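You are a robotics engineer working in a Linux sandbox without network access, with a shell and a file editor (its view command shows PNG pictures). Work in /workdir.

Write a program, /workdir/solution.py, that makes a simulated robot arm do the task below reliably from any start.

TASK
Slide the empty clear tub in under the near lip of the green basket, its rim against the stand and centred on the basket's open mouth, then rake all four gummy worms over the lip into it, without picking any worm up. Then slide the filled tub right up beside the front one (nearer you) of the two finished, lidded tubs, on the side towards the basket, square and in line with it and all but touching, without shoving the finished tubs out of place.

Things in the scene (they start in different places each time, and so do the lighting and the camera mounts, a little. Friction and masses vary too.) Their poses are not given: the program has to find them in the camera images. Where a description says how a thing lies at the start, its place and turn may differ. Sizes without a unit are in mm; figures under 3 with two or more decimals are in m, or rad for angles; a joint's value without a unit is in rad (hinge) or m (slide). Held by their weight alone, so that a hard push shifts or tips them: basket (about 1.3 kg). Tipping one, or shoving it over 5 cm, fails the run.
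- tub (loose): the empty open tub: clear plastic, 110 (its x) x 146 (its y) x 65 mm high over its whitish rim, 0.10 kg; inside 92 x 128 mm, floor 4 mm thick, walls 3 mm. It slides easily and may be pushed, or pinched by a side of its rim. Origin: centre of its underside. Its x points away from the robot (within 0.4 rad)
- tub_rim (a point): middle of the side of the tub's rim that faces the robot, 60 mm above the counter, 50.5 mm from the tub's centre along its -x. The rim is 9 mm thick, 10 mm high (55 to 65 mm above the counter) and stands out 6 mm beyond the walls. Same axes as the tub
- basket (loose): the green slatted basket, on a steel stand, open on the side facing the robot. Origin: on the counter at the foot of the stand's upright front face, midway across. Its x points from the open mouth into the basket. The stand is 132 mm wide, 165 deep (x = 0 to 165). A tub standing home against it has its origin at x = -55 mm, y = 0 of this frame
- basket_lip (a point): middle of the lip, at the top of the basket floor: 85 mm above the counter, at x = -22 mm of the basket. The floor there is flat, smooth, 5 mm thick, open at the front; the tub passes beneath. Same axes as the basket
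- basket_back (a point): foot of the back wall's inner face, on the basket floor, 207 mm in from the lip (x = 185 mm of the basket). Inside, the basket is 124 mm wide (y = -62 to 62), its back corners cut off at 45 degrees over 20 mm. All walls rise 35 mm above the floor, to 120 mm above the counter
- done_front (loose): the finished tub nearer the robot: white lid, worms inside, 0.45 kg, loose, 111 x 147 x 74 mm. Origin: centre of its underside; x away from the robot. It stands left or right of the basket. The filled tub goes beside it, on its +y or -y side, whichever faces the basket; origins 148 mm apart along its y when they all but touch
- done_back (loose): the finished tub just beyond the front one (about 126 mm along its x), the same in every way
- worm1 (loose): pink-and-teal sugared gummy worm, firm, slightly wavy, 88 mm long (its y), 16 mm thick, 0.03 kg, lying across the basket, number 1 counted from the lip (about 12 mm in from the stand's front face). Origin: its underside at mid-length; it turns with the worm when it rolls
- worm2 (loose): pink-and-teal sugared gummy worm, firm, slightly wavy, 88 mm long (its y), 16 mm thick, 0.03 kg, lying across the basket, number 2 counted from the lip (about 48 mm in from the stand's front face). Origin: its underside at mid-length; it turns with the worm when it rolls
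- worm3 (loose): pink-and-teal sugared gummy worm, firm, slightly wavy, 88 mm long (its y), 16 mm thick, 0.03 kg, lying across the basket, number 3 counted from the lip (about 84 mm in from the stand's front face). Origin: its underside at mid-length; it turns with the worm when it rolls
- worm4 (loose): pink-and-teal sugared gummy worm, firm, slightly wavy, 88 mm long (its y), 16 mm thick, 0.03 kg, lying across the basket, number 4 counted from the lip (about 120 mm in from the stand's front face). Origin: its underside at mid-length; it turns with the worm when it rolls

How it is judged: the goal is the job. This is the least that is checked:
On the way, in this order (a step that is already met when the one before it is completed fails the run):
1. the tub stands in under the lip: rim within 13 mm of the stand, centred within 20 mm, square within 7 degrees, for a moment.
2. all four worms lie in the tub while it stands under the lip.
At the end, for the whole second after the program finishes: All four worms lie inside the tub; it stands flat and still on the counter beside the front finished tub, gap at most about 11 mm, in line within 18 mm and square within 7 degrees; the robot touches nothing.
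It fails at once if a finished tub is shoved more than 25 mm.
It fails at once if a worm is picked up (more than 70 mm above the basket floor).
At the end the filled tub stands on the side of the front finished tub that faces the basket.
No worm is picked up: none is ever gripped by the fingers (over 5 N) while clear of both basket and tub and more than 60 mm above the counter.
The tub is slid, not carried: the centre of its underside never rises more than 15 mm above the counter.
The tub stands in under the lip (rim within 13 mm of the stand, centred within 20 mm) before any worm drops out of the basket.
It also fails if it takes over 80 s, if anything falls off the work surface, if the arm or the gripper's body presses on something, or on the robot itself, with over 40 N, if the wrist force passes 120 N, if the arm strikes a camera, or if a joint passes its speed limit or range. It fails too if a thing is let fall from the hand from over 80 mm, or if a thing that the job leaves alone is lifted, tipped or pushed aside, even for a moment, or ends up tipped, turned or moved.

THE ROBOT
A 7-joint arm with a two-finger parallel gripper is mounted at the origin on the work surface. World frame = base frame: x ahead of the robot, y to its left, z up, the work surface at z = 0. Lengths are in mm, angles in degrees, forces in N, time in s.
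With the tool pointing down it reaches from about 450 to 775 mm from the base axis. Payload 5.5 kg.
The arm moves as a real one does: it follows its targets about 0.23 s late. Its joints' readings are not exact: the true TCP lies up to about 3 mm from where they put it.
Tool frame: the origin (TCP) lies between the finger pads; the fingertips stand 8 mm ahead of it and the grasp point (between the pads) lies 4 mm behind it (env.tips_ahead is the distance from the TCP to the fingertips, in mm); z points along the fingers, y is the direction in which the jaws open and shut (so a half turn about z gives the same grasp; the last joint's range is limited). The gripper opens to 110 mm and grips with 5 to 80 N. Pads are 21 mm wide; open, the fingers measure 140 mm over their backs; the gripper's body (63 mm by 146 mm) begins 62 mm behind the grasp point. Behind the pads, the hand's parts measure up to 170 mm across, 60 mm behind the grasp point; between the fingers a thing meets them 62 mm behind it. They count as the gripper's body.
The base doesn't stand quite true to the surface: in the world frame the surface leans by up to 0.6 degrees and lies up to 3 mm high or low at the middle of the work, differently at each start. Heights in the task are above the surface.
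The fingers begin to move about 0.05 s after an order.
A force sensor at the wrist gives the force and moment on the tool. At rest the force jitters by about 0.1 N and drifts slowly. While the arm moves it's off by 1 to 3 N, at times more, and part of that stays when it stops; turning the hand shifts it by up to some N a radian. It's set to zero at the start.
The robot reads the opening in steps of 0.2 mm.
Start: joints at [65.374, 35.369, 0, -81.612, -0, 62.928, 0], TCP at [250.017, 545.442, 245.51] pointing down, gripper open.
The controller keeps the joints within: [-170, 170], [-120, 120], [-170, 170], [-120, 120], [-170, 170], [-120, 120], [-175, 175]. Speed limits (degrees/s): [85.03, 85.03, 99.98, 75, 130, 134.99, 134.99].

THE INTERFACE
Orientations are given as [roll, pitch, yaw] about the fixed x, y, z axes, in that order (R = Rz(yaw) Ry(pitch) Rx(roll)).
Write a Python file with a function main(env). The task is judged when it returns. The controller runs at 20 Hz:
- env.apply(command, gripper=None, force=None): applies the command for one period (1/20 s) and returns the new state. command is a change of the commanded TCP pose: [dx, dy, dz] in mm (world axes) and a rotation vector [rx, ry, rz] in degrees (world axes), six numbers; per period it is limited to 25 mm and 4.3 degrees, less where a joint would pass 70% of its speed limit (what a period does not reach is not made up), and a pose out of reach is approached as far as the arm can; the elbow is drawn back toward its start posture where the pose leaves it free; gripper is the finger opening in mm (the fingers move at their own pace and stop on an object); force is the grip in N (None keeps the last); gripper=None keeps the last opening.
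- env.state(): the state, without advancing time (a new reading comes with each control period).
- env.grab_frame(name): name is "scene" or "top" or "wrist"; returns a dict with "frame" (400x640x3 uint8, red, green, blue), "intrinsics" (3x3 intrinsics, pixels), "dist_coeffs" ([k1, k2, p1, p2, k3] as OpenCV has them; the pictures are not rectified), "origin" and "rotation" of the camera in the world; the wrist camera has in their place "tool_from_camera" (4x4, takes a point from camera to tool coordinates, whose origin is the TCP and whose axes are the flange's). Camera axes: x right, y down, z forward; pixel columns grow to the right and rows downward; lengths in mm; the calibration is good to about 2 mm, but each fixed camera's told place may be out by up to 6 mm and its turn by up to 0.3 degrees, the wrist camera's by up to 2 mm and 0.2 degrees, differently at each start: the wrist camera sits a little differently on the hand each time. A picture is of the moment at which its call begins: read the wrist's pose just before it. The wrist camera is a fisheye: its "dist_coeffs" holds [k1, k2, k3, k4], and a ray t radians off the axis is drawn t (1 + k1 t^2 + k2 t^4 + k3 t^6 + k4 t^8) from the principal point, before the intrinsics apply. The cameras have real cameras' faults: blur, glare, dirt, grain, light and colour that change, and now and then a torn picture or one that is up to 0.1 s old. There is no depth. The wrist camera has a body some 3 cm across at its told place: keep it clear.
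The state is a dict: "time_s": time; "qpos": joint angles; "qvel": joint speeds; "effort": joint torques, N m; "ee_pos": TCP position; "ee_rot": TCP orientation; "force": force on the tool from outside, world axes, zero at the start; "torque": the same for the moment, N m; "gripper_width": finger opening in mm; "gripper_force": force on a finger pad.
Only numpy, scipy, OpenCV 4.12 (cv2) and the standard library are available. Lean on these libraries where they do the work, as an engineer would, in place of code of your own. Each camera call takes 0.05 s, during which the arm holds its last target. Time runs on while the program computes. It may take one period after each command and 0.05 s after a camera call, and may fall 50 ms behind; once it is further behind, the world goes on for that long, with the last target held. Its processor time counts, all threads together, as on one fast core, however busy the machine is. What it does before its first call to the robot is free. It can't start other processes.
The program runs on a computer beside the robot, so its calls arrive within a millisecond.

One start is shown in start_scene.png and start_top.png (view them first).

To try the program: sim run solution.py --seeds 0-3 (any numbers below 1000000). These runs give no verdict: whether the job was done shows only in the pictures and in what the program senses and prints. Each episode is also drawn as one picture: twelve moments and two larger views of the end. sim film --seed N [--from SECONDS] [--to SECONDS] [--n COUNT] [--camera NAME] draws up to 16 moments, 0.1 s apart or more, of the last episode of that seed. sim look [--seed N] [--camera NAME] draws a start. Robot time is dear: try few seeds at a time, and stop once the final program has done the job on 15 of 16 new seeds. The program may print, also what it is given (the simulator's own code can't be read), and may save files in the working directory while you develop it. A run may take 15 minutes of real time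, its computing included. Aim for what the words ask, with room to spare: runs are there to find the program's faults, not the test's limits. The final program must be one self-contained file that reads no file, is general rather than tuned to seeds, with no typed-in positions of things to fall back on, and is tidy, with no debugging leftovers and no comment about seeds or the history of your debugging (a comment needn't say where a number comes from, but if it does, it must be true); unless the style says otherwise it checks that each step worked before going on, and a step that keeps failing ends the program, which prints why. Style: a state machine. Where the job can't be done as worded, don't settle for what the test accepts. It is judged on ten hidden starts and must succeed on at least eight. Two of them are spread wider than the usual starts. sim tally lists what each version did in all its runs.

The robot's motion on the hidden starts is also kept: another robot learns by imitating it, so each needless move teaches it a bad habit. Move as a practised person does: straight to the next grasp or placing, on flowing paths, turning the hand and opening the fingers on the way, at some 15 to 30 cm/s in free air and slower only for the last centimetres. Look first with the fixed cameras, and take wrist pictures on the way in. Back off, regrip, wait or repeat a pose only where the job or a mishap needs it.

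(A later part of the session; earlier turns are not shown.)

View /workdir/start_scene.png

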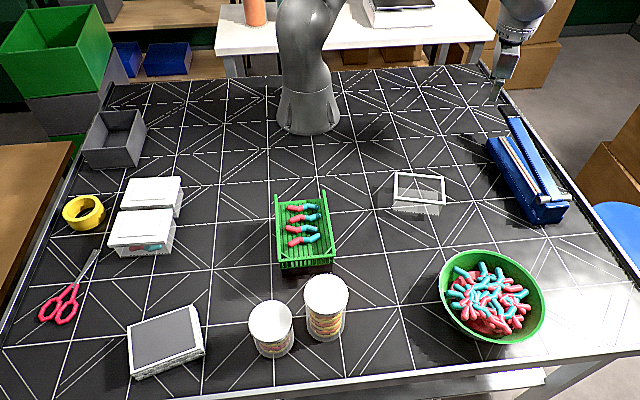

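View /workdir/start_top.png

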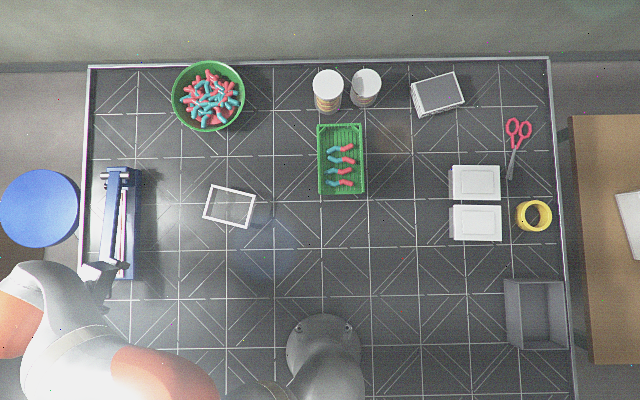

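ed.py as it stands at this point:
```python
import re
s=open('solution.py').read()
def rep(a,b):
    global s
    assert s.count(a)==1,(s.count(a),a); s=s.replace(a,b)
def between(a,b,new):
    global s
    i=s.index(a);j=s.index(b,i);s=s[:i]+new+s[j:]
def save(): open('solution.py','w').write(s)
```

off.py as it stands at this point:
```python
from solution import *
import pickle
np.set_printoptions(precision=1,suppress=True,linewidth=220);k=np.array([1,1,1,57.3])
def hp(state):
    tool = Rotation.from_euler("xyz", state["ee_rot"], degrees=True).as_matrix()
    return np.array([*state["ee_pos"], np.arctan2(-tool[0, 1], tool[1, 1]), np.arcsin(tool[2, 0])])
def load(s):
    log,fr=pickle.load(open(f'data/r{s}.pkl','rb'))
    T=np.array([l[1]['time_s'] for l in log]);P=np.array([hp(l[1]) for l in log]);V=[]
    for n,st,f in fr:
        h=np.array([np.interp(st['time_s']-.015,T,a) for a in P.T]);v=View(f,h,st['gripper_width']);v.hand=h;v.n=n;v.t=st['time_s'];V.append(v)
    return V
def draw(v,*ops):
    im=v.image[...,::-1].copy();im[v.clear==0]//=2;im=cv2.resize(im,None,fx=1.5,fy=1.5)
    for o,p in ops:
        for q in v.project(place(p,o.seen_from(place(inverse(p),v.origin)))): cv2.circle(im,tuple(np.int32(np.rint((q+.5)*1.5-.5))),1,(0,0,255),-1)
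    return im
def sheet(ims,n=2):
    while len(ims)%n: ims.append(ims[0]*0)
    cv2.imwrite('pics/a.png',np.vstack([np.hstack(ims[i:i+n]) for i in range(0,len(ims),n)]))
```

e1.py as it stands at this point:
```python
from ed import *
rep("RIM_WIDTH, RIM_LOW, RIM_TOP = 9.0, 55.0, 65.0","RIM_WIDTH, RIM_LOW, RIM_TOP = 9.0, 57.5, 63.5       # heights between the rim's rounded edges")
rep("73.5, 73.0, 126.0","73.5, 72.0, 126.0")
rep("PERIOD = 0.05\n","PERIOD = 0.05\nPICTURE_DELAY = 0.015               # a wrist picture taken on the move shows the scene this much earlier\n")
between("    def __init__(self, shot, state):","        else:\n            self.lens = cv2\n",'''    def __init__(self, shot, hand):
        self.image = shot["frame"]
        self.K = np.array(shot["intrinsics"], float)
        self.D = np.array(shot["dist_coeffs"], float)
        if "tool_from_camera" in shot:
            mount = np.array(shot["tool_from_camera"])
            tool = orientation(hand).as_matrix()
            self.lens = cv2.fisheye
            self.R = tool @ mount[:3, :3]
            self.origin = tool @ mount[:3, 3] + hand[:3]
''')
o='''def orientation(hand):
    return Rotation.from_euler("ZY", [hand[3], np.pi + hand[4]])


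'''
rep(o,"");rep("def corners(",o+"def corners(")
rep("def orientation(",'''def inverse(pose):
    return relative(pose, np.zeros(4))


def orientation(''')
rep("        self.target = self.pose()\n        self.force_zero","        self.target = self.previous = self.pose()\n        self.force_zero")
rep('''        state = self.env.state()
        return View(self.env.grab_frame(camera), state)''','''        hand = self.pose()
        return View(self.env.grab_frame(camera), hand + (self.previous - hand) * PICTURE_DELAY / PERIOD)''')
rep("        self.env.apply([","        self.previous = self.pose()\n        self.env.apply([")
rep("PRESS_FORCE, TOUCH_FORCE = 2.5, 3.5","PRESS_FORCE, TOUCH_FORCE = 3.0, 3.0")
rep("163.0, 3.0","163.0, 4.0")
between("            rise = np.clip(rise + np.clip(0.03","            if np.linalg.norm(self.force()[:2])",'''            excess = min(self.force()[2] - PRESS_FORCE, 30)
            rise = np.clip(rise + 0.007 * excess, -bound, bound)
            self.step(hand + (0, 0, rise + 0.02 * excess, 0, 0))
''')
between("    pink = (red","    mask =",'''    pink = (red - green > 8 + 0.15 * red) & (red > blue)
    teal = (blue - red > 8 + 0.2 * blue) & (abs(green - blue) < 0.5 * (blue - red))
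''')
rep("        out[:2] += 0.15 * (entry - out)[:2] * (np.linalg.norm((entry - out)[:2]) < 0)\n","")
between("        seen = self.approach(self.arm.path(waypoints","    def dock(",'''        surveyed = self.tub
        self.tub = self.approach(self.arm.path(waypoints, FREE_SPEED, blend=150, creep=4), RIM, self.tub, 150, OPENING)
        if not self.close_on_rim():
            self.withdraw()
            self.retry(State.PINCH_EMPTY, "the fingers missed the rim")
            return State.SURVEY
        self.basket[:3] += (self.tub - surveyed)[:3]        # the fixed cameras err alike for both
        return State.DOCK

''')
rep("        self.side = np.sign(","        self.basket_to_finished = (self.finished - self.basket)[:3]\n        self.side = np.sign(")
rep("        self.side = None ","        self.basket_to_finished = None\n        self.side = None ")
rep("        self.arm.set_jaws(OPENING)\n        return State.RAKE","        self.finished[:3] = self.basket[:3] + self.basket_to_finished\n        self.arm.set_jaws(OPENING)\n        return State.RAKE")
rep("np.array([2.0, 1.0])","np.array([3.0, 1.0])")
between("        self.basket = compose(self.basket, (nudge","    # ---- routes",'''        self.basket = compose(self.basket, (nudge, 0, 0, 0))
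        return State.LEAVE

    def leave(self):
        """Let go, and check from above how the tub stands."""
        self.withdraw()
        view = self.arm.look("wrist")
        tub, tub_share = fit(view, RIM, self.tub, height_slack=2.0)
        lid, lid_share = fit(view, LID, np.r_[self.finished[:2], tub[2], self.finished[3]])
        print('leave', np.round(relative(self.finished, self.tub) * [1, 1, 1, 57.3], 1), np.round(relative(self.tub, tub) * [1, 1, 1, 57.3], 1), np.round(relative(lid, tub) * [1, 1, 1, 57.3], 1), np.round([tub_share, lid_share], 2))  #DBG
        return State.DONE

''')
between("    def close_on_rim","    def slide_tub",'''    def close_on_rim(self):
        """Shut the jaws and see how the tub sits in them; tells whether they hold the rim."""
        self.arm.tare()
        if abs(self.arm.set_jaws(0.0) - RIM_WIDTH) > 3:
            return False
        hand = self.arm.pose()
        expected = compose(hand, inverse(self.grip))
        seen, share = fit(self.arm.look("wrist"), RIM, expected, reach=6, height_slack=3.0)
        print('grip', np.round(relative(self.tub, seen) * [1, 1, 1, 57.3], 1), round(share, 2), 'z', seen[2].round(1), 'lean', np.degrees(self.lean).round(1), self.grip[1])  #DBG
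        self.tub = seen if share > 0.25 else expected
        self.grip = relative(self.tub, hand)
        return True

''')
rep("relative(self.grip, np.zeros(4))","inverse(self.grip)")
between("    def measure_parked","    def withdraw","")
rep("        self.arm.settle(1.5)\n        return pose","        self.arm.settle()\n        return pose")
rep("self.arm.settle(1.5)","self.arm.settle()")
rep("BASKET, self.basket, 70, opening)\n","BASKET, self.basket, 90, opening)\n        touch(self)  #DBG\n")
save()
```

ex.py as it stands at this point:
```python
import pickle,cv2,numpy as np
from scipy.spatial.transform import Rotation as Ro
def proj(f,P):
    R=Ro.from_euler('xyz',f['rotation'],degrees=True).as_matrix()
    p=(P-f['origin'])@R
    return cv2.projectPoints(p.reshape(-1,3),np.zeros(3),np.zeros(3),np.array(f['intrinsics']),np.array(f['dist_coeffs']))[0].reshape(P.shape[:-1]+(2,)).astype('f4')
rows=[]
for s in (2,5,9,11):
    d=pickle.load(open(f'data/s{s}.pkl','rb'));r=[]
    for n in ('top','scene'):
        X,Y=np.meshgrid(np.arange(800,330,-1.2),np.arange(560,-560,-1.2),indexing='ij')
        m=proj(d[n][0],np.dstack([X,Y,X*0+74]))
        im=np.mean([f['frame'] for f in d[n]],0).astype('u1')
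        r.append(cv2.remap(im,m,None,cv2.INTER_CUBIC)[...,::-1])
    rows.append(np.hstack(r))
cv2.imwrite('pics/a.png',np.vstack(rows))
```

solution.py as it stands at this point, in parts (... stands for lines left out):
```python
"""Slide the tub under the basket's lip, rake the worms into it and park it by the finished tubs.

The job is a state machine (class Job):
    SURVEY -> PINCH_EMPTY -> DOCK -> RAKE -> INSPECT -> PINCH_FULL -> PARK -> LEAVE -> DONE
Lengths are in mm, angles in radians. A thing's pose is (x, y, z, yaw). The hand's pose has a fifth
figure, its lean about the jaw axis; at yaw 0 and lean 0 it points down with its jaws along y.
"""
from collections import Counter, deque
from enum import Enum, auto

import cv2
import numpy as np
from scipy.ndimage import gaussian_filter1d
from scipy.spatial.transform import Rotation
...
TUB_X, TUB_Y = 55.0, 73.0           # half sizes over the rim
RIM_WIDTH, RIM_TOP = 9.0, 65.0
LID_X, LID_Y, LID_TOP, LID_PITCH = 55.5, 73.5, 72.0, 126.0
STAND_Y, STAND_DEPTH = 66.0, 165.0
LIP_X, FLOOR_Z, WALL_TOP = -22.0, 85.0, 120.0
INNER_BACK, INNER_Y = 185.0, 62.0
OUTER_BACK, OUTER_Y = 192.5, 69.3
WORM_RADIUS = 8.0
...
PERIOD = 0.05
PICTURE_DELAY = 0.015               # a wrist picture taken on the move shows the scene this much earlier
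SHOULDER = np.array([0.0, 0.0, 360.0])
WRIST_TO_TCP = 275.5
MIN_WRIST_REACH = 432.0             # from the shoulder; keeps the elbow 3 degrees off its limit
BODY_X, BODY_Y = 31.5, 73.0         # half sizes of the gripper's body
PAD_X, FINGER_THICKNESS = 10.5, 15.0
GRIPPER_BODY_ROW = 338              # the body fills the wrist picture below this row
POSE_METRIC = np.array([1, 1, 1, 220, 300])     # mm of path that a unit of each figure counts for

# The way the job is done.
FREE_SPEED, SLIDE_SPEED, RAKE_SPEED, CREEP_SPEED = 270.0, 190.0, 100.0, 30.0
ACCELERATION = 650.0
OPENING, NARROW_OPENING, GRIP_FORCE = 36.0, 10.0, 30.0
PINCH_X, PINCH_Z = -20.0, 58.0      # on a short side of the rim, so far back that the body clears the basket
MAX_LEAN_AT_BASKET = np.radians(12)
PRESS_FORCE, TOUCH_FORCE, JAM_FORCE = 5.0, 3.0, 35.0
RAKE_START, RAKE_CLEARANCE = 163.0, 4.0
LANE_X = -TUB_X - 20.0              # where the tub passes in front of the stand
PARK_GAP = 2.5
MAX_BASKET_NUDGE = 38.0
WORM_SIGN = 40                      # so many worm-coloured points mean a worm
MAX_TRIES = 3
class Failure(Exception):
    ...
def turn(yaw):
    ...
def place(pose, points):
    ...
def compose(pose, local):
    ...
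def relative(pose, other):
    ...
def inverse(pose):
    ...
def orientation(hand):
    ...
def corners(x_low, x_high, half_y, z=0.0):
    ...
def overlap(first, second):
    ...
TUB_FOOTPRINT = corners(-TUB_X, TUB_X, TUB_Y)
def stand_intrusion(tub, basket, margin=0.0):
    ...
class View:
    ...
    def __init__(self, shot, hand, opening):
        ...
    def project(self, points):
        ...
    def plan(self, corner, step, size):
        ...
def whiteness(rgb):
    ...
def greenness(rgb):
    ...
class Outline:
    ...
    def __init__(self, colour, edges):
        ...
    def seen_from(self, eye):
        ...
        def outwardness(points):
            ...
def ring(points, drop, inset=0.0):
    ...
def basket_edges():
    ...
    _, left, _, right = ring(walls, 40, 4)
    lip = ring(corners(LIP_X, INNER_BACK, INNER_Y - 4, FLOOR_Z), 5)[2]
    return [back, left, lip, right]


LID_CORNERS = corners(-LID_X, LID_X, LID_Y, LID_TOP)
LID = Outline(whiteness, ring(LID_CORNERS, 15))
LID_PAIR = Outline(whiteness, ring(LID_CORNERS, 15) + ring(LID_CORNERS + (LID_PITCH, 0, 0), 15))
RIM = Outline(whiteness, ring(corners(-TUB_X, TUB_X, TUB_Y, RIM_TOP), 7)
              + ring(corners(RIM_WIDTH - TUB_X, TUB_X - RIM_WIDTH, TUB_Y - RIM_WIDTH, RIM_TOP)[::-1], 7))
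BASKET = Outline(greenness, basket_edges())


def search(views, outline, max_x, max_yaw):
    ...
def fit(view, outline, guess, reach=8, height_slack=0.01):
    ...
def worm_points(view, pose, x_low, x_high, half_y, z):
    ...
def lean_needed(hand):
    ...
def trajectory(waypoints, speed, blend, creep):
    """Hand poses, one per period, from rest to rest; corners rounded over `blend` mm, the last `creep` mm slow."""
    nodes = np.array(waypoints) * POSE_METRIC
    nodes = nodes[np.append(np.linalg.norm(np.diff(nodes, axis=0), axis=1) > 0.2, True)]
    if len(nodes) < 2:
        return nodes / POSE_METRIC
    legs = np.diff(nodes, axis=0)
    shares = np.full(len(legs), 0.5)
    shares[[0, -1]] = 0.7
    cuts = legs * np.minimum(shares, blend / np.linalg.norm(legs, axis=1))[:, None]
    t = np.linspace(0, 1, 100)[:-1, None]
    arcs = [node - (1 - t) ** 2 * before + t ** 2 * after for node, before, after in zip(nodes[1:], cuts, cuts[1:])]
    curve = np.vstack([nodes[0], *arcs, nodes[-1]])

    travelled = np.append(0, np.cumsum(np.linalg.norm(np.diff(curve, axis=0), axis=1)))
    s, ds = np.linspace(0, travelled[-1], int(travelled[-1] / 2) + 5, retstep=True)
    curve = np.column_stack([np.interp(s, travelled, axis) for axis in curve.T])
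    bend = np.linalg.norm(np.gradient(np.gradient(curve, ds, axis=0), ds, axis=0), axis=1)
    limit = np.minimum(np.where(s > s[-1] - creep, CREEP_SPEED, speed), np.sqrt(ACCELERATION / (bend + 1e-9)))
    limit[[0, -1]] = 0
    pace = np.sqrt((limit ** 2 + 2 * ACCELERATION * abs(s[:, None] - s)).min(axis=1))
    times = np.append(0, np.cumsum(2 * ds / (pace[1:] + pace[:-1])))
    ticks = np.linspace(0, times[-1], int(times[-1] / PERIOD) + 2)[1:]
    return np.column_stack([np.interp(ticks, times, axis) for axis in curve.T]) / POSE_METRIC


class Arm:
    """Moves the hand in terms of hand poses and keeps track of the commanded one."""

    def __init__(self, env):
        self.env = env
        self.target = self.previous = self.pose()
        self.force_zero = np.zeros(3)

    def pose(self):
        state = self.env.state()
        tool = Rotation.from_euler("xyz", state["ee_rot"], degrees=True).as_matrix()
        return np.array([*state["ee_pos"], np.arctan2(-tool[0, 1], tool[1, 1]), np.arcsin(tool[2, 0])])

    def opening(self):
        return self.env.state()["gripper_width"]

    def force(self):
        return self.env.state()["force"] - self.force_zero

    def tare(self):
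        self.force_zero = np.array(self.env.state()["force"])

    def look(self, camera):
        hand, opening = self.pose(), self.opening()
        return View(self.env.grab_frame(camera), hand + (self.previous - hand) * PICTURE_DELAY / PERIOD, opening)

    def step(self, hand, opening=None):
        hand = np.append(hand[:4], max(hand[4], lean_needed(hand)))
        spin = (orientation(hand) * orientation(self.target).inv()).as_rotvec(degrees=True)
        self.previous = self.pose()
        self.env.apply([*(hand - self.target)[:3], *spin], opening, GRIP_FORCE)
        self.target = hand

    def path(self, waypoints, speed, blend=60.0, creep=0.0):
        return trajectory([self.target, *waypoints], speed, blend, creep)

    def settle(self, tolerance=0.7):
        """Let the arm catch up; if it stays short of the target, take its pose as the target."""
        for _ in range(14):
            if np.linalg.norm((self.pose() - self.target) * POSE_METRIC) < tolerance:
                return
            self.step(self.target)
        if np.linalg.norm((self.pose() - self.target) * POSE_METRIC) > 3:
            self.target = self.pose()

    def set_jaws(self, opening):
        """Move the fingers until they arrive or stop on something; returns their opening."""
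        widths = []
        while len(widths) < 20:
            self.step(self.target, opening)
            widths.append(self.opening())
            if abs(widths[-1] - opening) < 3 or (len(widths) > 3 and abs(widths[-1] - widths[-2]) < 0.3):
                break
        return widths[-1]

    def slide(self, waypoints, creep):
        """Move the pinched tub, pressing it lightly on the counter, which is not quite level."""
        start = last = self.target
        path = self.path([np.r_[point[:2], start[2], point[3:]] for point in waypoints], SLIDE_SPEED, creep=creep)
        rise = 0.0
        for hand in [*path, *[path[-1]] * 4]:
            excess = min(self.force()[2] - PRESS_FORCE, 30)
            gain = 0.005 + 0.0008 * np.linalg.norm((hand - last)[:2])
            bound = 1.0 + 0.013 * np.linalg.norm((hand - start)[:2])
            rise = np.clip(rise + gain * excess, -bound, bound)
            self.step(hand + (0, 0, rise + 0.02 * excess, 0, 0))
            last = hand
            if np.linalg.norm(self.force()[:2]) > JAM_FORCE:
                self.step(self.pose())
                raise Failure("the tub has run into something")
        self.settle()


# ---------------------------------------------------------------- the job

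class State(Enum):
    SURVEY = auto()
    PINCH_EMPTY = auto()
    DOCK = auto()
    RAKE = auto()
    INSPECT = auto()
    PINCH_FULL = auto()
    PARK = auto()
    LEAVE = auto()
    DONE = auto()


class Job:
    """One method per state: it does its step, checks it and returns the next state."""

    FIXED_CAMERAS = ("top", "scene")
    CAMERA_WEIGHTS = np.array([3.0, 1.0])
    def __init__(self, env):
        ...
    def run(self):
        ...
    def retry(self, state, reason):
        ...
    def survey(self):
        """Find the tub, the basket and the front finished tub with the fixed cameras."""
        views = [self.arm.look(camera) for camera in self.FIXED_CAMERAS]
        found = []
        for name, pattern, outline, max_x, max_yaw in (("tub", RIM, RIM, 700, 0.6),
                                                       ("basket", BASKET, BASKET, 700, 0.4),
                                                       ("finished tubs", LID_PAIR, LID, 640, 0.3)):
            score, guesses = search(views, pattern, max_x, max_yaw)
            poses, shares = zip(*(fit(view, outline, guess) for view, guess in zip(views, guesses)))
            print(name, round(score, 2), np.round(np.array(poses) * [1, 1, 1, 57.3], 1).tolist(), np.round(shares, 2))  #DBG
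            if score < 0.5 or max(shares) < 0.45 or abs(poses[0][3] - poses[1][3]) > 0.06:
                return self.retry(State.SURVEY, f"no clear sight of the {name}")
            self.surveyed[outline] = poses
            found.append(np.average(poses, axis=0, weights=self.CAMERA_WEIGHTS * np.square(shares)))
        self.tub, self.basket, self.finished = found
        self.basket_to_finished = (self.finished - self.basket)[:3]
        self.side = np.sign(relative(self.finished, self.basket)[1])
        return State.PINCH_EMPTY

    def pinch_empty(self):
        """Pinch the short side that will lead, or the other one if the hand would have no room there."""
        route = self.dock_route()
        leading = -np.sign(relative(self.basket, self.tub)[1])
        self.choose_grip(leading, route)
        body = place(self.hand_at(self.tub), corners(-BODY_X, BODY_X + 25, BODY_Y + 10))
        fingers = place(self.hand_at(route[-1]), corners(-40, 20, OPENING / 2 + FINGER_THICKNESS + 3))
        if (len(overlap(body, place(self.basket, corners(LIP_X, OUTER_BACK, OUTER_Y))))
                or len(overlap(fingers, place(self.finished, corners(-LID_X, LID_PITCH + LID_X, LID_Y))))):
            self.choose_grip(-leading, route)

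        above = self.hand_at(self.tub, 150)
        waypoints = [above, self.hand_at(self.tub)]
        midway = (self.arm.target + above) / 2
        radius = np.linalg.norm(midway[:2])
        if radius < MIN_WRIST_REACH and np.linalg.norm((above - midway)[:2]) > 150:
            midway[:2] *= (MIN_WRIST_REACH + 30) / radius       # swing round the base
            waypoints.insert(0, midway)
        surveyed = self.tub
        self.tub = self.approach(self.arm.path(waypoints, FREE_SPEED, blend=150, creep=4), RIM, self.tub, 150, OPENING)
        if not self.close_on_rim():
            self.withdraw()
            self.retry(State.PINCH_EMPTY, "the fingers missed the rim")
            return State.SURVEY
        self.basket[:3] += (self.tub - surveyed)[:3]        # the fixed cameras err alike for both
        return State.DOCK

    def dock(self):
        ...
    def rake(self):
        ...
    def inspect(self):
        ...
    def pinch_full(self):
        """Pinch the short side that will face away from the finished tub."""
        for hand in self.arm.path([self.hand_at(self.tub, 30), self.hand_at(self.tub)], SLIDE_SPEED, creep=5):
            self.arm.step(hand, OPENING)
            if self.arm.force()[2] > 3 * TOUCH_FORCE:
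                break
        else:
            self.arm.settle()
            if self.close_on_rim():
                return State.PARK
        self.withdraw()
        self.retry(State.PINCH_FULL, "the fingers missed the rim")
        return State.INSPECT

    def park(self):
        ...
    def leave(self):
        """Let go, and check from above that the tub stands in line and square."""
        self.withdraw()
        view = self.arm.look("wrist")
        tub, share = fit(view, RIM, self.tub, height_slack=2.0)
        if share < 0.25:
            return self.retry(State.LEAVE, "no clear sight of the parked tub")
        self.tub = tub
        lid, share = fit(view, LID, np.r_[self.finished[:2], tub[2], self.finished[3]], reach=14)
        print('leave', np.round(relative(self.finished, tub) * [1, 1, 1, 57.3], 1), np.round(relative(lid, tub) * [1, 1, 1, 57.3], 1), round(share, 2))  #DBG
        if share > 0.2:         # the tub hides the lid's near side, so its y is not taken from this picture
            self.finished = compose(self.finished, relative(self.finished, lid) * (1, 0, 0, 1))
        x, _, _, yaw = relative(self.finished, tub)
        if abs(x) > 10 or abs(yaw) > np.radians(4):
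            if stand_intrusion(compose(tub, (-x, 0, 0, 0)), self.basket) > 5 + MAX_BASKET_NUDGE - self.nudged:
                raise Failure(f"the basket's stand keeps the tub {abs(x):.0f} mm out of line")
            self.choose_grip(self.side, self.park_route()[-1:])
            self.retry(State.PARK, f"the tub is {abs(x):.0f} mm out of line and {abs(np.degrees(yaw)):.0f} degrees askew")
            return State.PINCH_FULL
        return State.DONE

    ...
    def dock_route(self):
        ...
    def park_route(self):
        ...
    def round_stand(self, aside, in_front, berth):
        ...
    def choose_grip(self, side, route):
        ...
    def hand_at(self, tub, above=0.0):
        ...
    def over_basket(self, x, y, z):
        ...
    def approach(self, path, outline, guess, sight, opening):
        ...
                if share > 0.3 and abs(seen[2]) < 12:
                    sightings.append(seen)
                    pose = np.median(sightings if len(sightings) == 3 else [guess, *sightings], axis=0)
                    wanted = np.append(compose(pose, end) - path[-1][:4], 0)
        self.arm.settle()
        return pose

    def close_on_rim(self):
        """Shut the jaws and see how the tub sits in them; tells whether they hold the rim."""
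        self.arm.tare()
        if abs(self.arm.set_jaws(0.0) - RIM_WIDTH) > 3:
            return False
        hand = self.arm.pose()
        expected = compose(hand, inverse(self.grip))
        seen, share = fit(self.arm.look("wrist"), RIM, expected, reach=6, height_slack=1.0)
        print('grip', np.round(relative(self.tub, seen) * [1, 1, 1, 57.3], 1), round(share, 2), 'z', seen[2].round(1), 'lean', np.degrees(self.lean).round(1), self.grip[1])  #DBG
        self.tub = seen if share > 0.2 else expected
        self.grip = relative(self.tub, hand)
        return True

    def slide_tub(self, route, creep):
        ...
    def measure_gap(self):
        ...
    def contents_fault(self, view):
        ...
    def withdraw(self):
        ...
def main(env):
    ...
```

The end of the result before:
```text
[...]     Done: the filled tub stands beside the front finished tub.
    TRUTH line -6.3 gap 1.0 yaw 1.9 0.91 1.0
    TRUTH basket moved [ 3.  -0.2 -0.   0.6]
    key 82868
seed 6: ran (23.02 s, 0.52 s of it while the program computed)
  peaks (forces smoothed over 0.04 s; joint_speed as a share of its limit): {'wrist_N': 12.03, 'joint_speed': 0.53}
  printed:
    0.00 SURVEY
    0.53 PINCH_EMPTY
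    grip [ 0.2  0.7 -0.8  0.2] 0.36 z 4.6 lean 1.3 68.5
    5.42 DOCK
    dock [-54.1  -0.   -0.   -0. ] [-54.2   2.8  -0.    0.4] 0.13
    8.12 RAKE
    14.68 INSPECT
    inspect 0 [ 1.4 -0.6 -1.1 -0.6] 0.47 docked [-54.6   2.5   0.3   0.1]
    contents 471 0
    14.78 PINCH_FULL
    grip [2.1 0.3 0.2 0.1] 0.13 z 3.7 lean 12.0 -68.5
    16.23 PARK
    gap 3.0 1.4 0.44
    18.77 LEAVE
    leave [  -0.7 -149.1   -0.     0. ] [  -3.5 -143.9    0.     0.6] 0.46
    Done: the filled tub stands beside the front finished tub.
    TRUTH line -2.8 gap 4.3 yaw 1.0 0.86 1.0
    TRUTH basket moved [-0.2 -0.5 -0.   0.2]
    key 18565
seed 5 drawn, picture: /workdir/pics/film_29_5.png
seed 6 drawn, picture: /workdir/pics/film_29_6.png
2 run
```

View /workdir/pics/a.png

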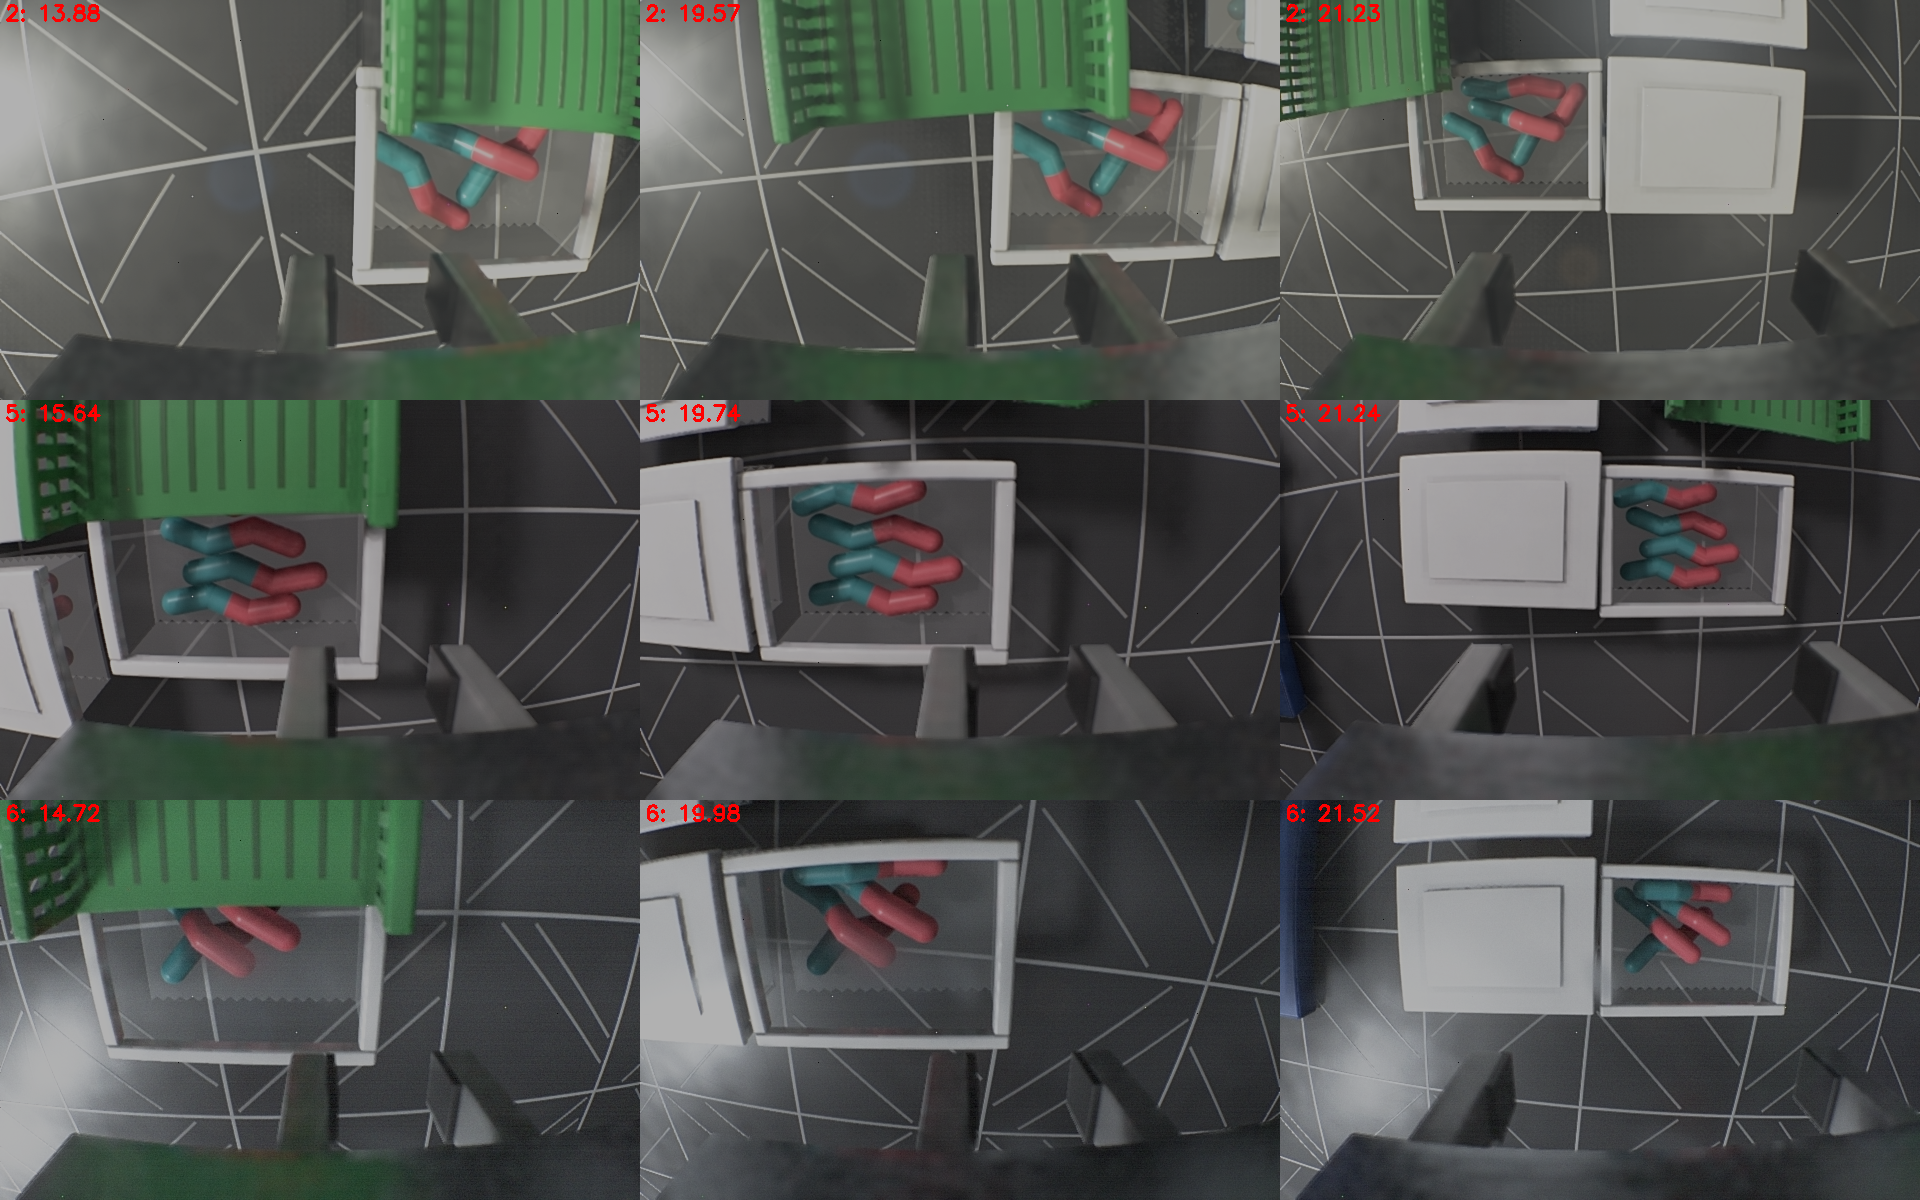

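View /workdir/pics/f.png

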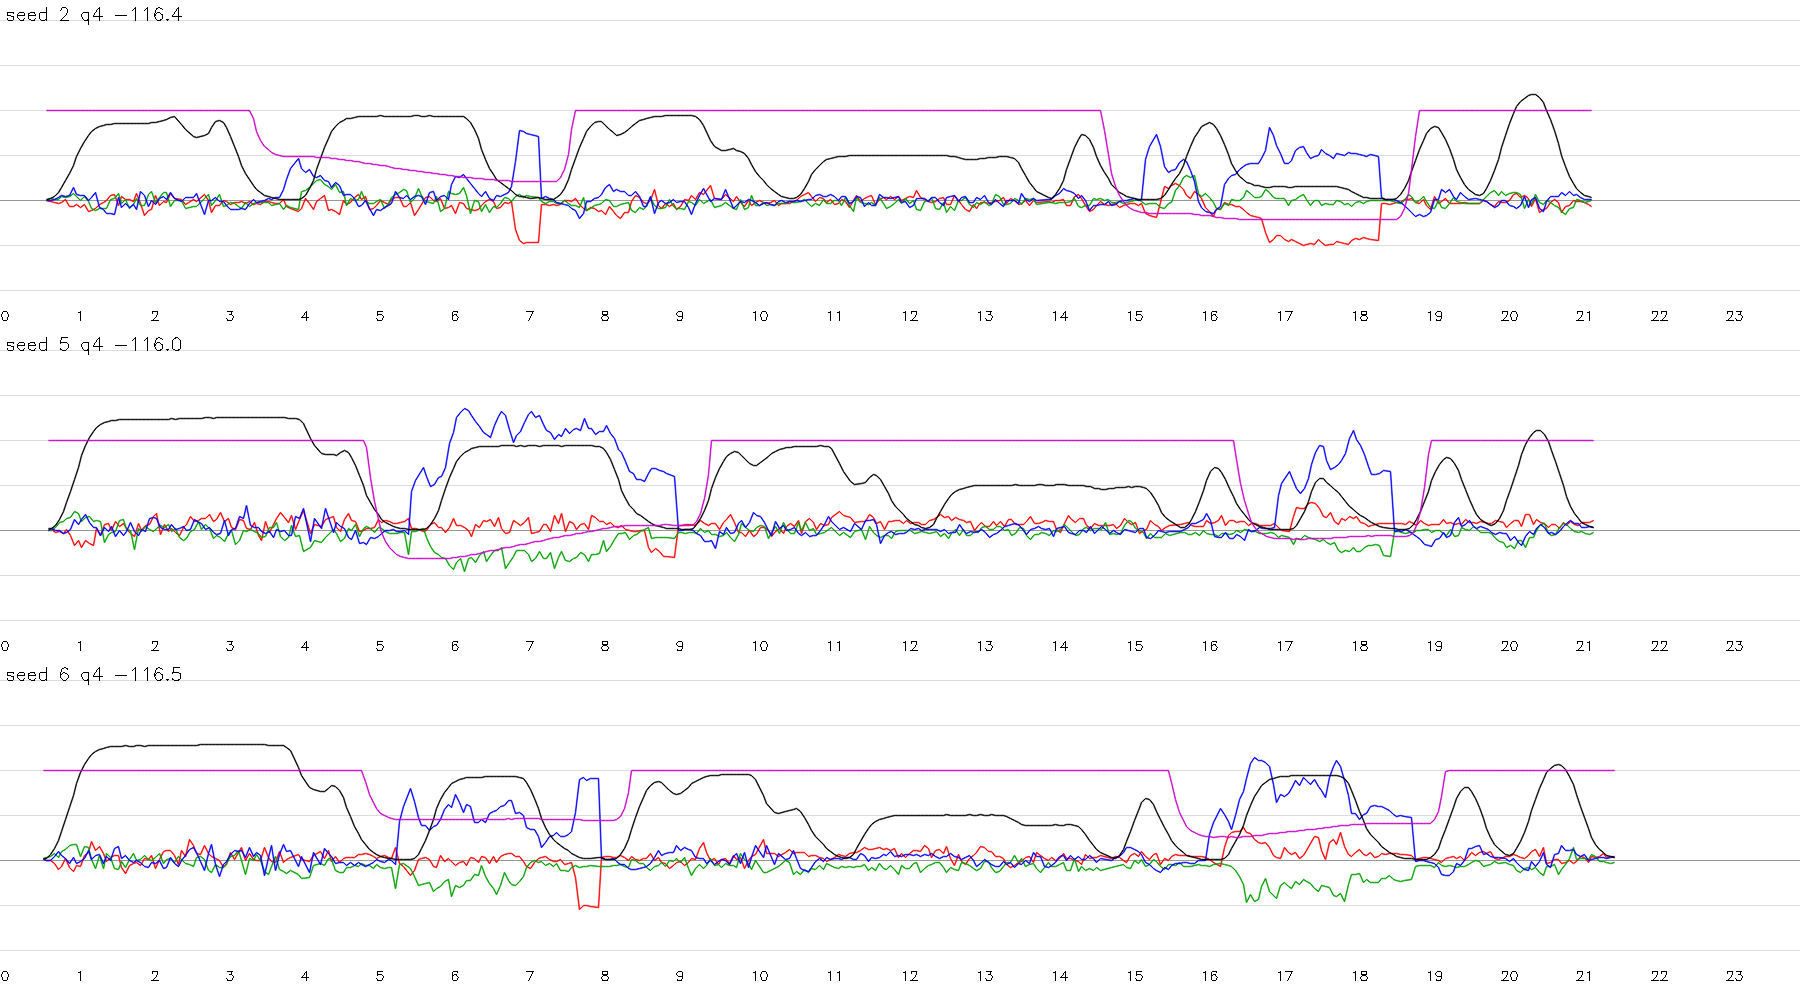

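```bash
cd /workdir; cat > e5.py <<'E'
from ed import *
rep("Counter, deque","Counter")
rep("190.0, 100.0, 30.0","190.0, 135.0, 30.0")
rep("def close_on_rim(self):","def close_on_rim(self, under_lip):")
rep("        self.tub = seen if share > 0.2 else expected\n",'''        shift = relative(expected, seen) * ((0, 1, 0, 0) if under_lip else 1)   # the lip hides the far side
        self.tub = compose(expected, shift) if share > 0.15 else expected
''')
rep("if not self.close_on_rim():","if not self.close_on_rim(under_lip=False):")
rep("if self.close_on_rim():","if self.close_on_rim(under_lip=True):")
rep("LID_PAIR = Outline","LID_LONG_SIDES = Outline(whiteness, ring(LID_CORNERS, 15)[::2])\nLID_PAIR = Outline")
rep("fit(view, LID, np.r_[self.finished","fit(view, LID_LONG_SIDES, np.r_[self.finished")
between("        if share > 0.2:         # the tub hides","        x, _, _, yaw",'''        if share > 0.15:
            self.finished = compose(self.finished, relative(self.finished, lid) * (1, 0, 0, 0))
''')
rep("        found = []\n","        weights = self.CAMERA_WEIGHTS.copy()\n")
rep(" or abs(poses[0][3] - poses[1][3]) > 0.06","")
rep("score < 0.5 or","score < 0.45 or")
between("            found.append(np.average","        self.basket_to_finished = (",'''            weights *= np.square(shares) + 1e-3
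        self.tub, self.basket, self.finished = (np.average(self.surveyed[outline], axis=0, weights=weights)
                                                for outline in (RIM, BASKET, LID))
''')
rep("np.array([3.0, 1.0])","np.array([2.0, 1.0])")
save()
E
python3 e5.py; python3 -m pyflakes solution.py
cat > t5.py <<'E'
from off import *
import solution as S, io, contextlib
class E:
    tips_ahead=8
    def __init__(s,d,i): s.d=d;s.i=i
    def state(s): return s.d['state']
    def grab_frame(s,n): return s.d[n][s.i]
for s in range(16):
    d=pickle.load(open(f'data/s{s}.pkl','rb'));R=[]
    for i in range(3):
        j=Job(E(d,i))
        with contextlib.redirect_stdout(io.StringIO()): st=j.survey()
        R.append(np.array([j.surveyed[o] for o in(RIM,BASKET,LID)])*k)
    print(s,st.name,'spread top',np.ptp(R,axis=0)[:,0].max(0),'scene',np.ptp(R,axis=0)[:,1].max(0))
E
python3 t5.py
cat > t6.py <<'E'
from off import *
d=pickle.load(open('data/s0.pkl','rb'))
class E:
    tips_ahead=8
    def state(s): return d['state']
rng=np.random.default_rng(0);U=rng.uniform;r=np.radians
def depth(a,b):
    o=overlap(a,b);return min(cv2.minAreaRect(np.float32(o))[1]) if len(o) else 0
n=0;ims=[];bad=0;nud=[];leans=[]
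while n<400:
    m=rng.choice([-1,1]);j=Job(E())
    j.tub=np.array([U(350,545),m*U(240,490),0,r(U(-23,23))]);j.basket=np.array([U(465,575),U(-80,150),0,r(U(-12,12))]);j.finished=np.array([U(325,495),-m*U(205,475),0,r(U(-7,7))])
    B=place(j.basket,corners(0,165,66));BB=place(j.basket,corners(-40,210,88));D=place(j.finished,corners(-55.5,181.5,73.5))
    if depth(BB,D) or depth(BB,place(j.tub,TUB_FOOTPRINT)) or depth(D,place(j.basket,corners(-115,0,78))):continue
    n+=1;j.side=np.sign(relative(j.finished,j.basket)[1]);res=[]
    im=np.full((260,620,3),255,'u1');px=lambda P:np.int32(np.c_[310-P[:,1]*.55,(720-P[:,0])*.55])
    for P in(B,D):cv2.polylines(im,[px(P)],True,(0,0,0))
    for ph in(0,1):
        route=j.park_route() if ph else j.dock_route()
        j.choose_grip(j.side if ph else -j.side,route)
        H=trajectory([j.hand_at(p) for p in[j.tub,*route]],190,60,8);leans.append(max(lean_needed(h) for h in H[::3]))
        x=y=j.hand_at(j.tub);T=[]
        for h in[*H,*[H[-1]]*10]:
            x=x+.33*(h-x);y=y+.5*(x-y);T.append(compose(y,inverse(j.grip)))
        db=[depth(B,place(t,TUB_FOOTPRINT)) for t in T];dd=max(depth(D,place(t,TUB_FOOTPRINT)) for t in T)
        res+=[max(db)-db[-1],dd]
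        c=(255,0,0) if ph else(0,0,255);cv2.polylines(im,[px(np.array(T))],False,c,2)
        for t in(T[0],T[-1]):cv2.polylines(im,[px(place(t,TUB_FOOTPRINT))],True,c)
        j.tub=compose(j.basket,(-55,0,0,0))
    nud.append((stand_intrusion(route[-1],j.basket),-relative(j.finished,route[-1])[0]))
    if max(res)>1: bad+=1;print(np.array(res),np.array(nud[-1]));ims.insert(0,im)
    else: ims.append(im)
nud=np.array(nud);print(bad,'nudged',(nud[:,0]>1).mean(),'out of line',(nud[:,1]>10).mean(),np.degrees(np.percentile(leans,[50,90,99,100])))
sheet(ims[:18],3)
E
python3 t6.py
```

View /workdir/pics/a.png

```text
0 PINCH_EMPTY spread top [0.1 0.2 0.  0. ] scene [0.4 0.3 0.  0.3]
1 PINCH_EMPTY spread top [0.1 0.3 0.  0.1] scene [0.2 0.5 0.  0.3]
2 PINCH_EMPTY spread top [0.1 0.3 0.  0.1] scene [3.5 0.9 0.  0.6]
3 PINCH_EMPTY spread top [0.1 0.3 0.  0.1] scene [5.4 0.6 0.  0.4]
4 PINCH_EMPTY spread top [0.1 0.1 0.  0.1] scene [0.8 0.5 0.  0.5]
5 PINCH_EMPTY spread top [0.1 0.1 0.  0.1] scene [19.3  1.6  0.   0.1]
6 PINCH_EMPTY spread top [0.2 1.  0.  0.2] scene [0.7 0.3 0.  0.6]
7 PINCH_EMPTY spread top [0.1 0.3 0.  0.3] scene [0.1 0.1 0.  0.1]
8 PINCH_EMPTY spread top [0.1 0.7 0.  0.1] scene [0.1 0.4 0.  0.2]
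9 PINCH_EMPTY spread top [0.3 0.9 0.  0.2] scene [0.2 0.3 0.  0.2]
10 PINCH_EMPTY spread top [0.3 0.2 0.  0.1] scene [0.7 2.3 0.  0.3]
11 PINCH_EMPTY spread top [0.4 9.9 0.  0.4] scene [0.5 0.1 0.  0.2]
12 PINCH_EMPTY spread top [0.1 0.1 0.  0.3] scene [0.3 0.1 0.  0.2]
13 PINCH_EMPTY spread top [0.1 0.3 0.  0.2] scene [0.1 0.1 0.  0.3]
14 PINCH_EMPTY spread top [0.3 0.3 0.  0.1] scene [16.2  2.3  0.   0.2]
15 PINCH_EMPTY spread top [0.  0.3 0.  0.2] scene [1.4 0.4 0.  0.2]
[0.  0.  1.8 0. ] [21.  3.]
[0.  0.  4.2 0. ] [38.  16.5]
[0.  0.  2.3 0. ] [38.  12.8]
3 nudged 0.0375 out of line 0.02 [ 6.7 14.7 27.1 32.4]
```

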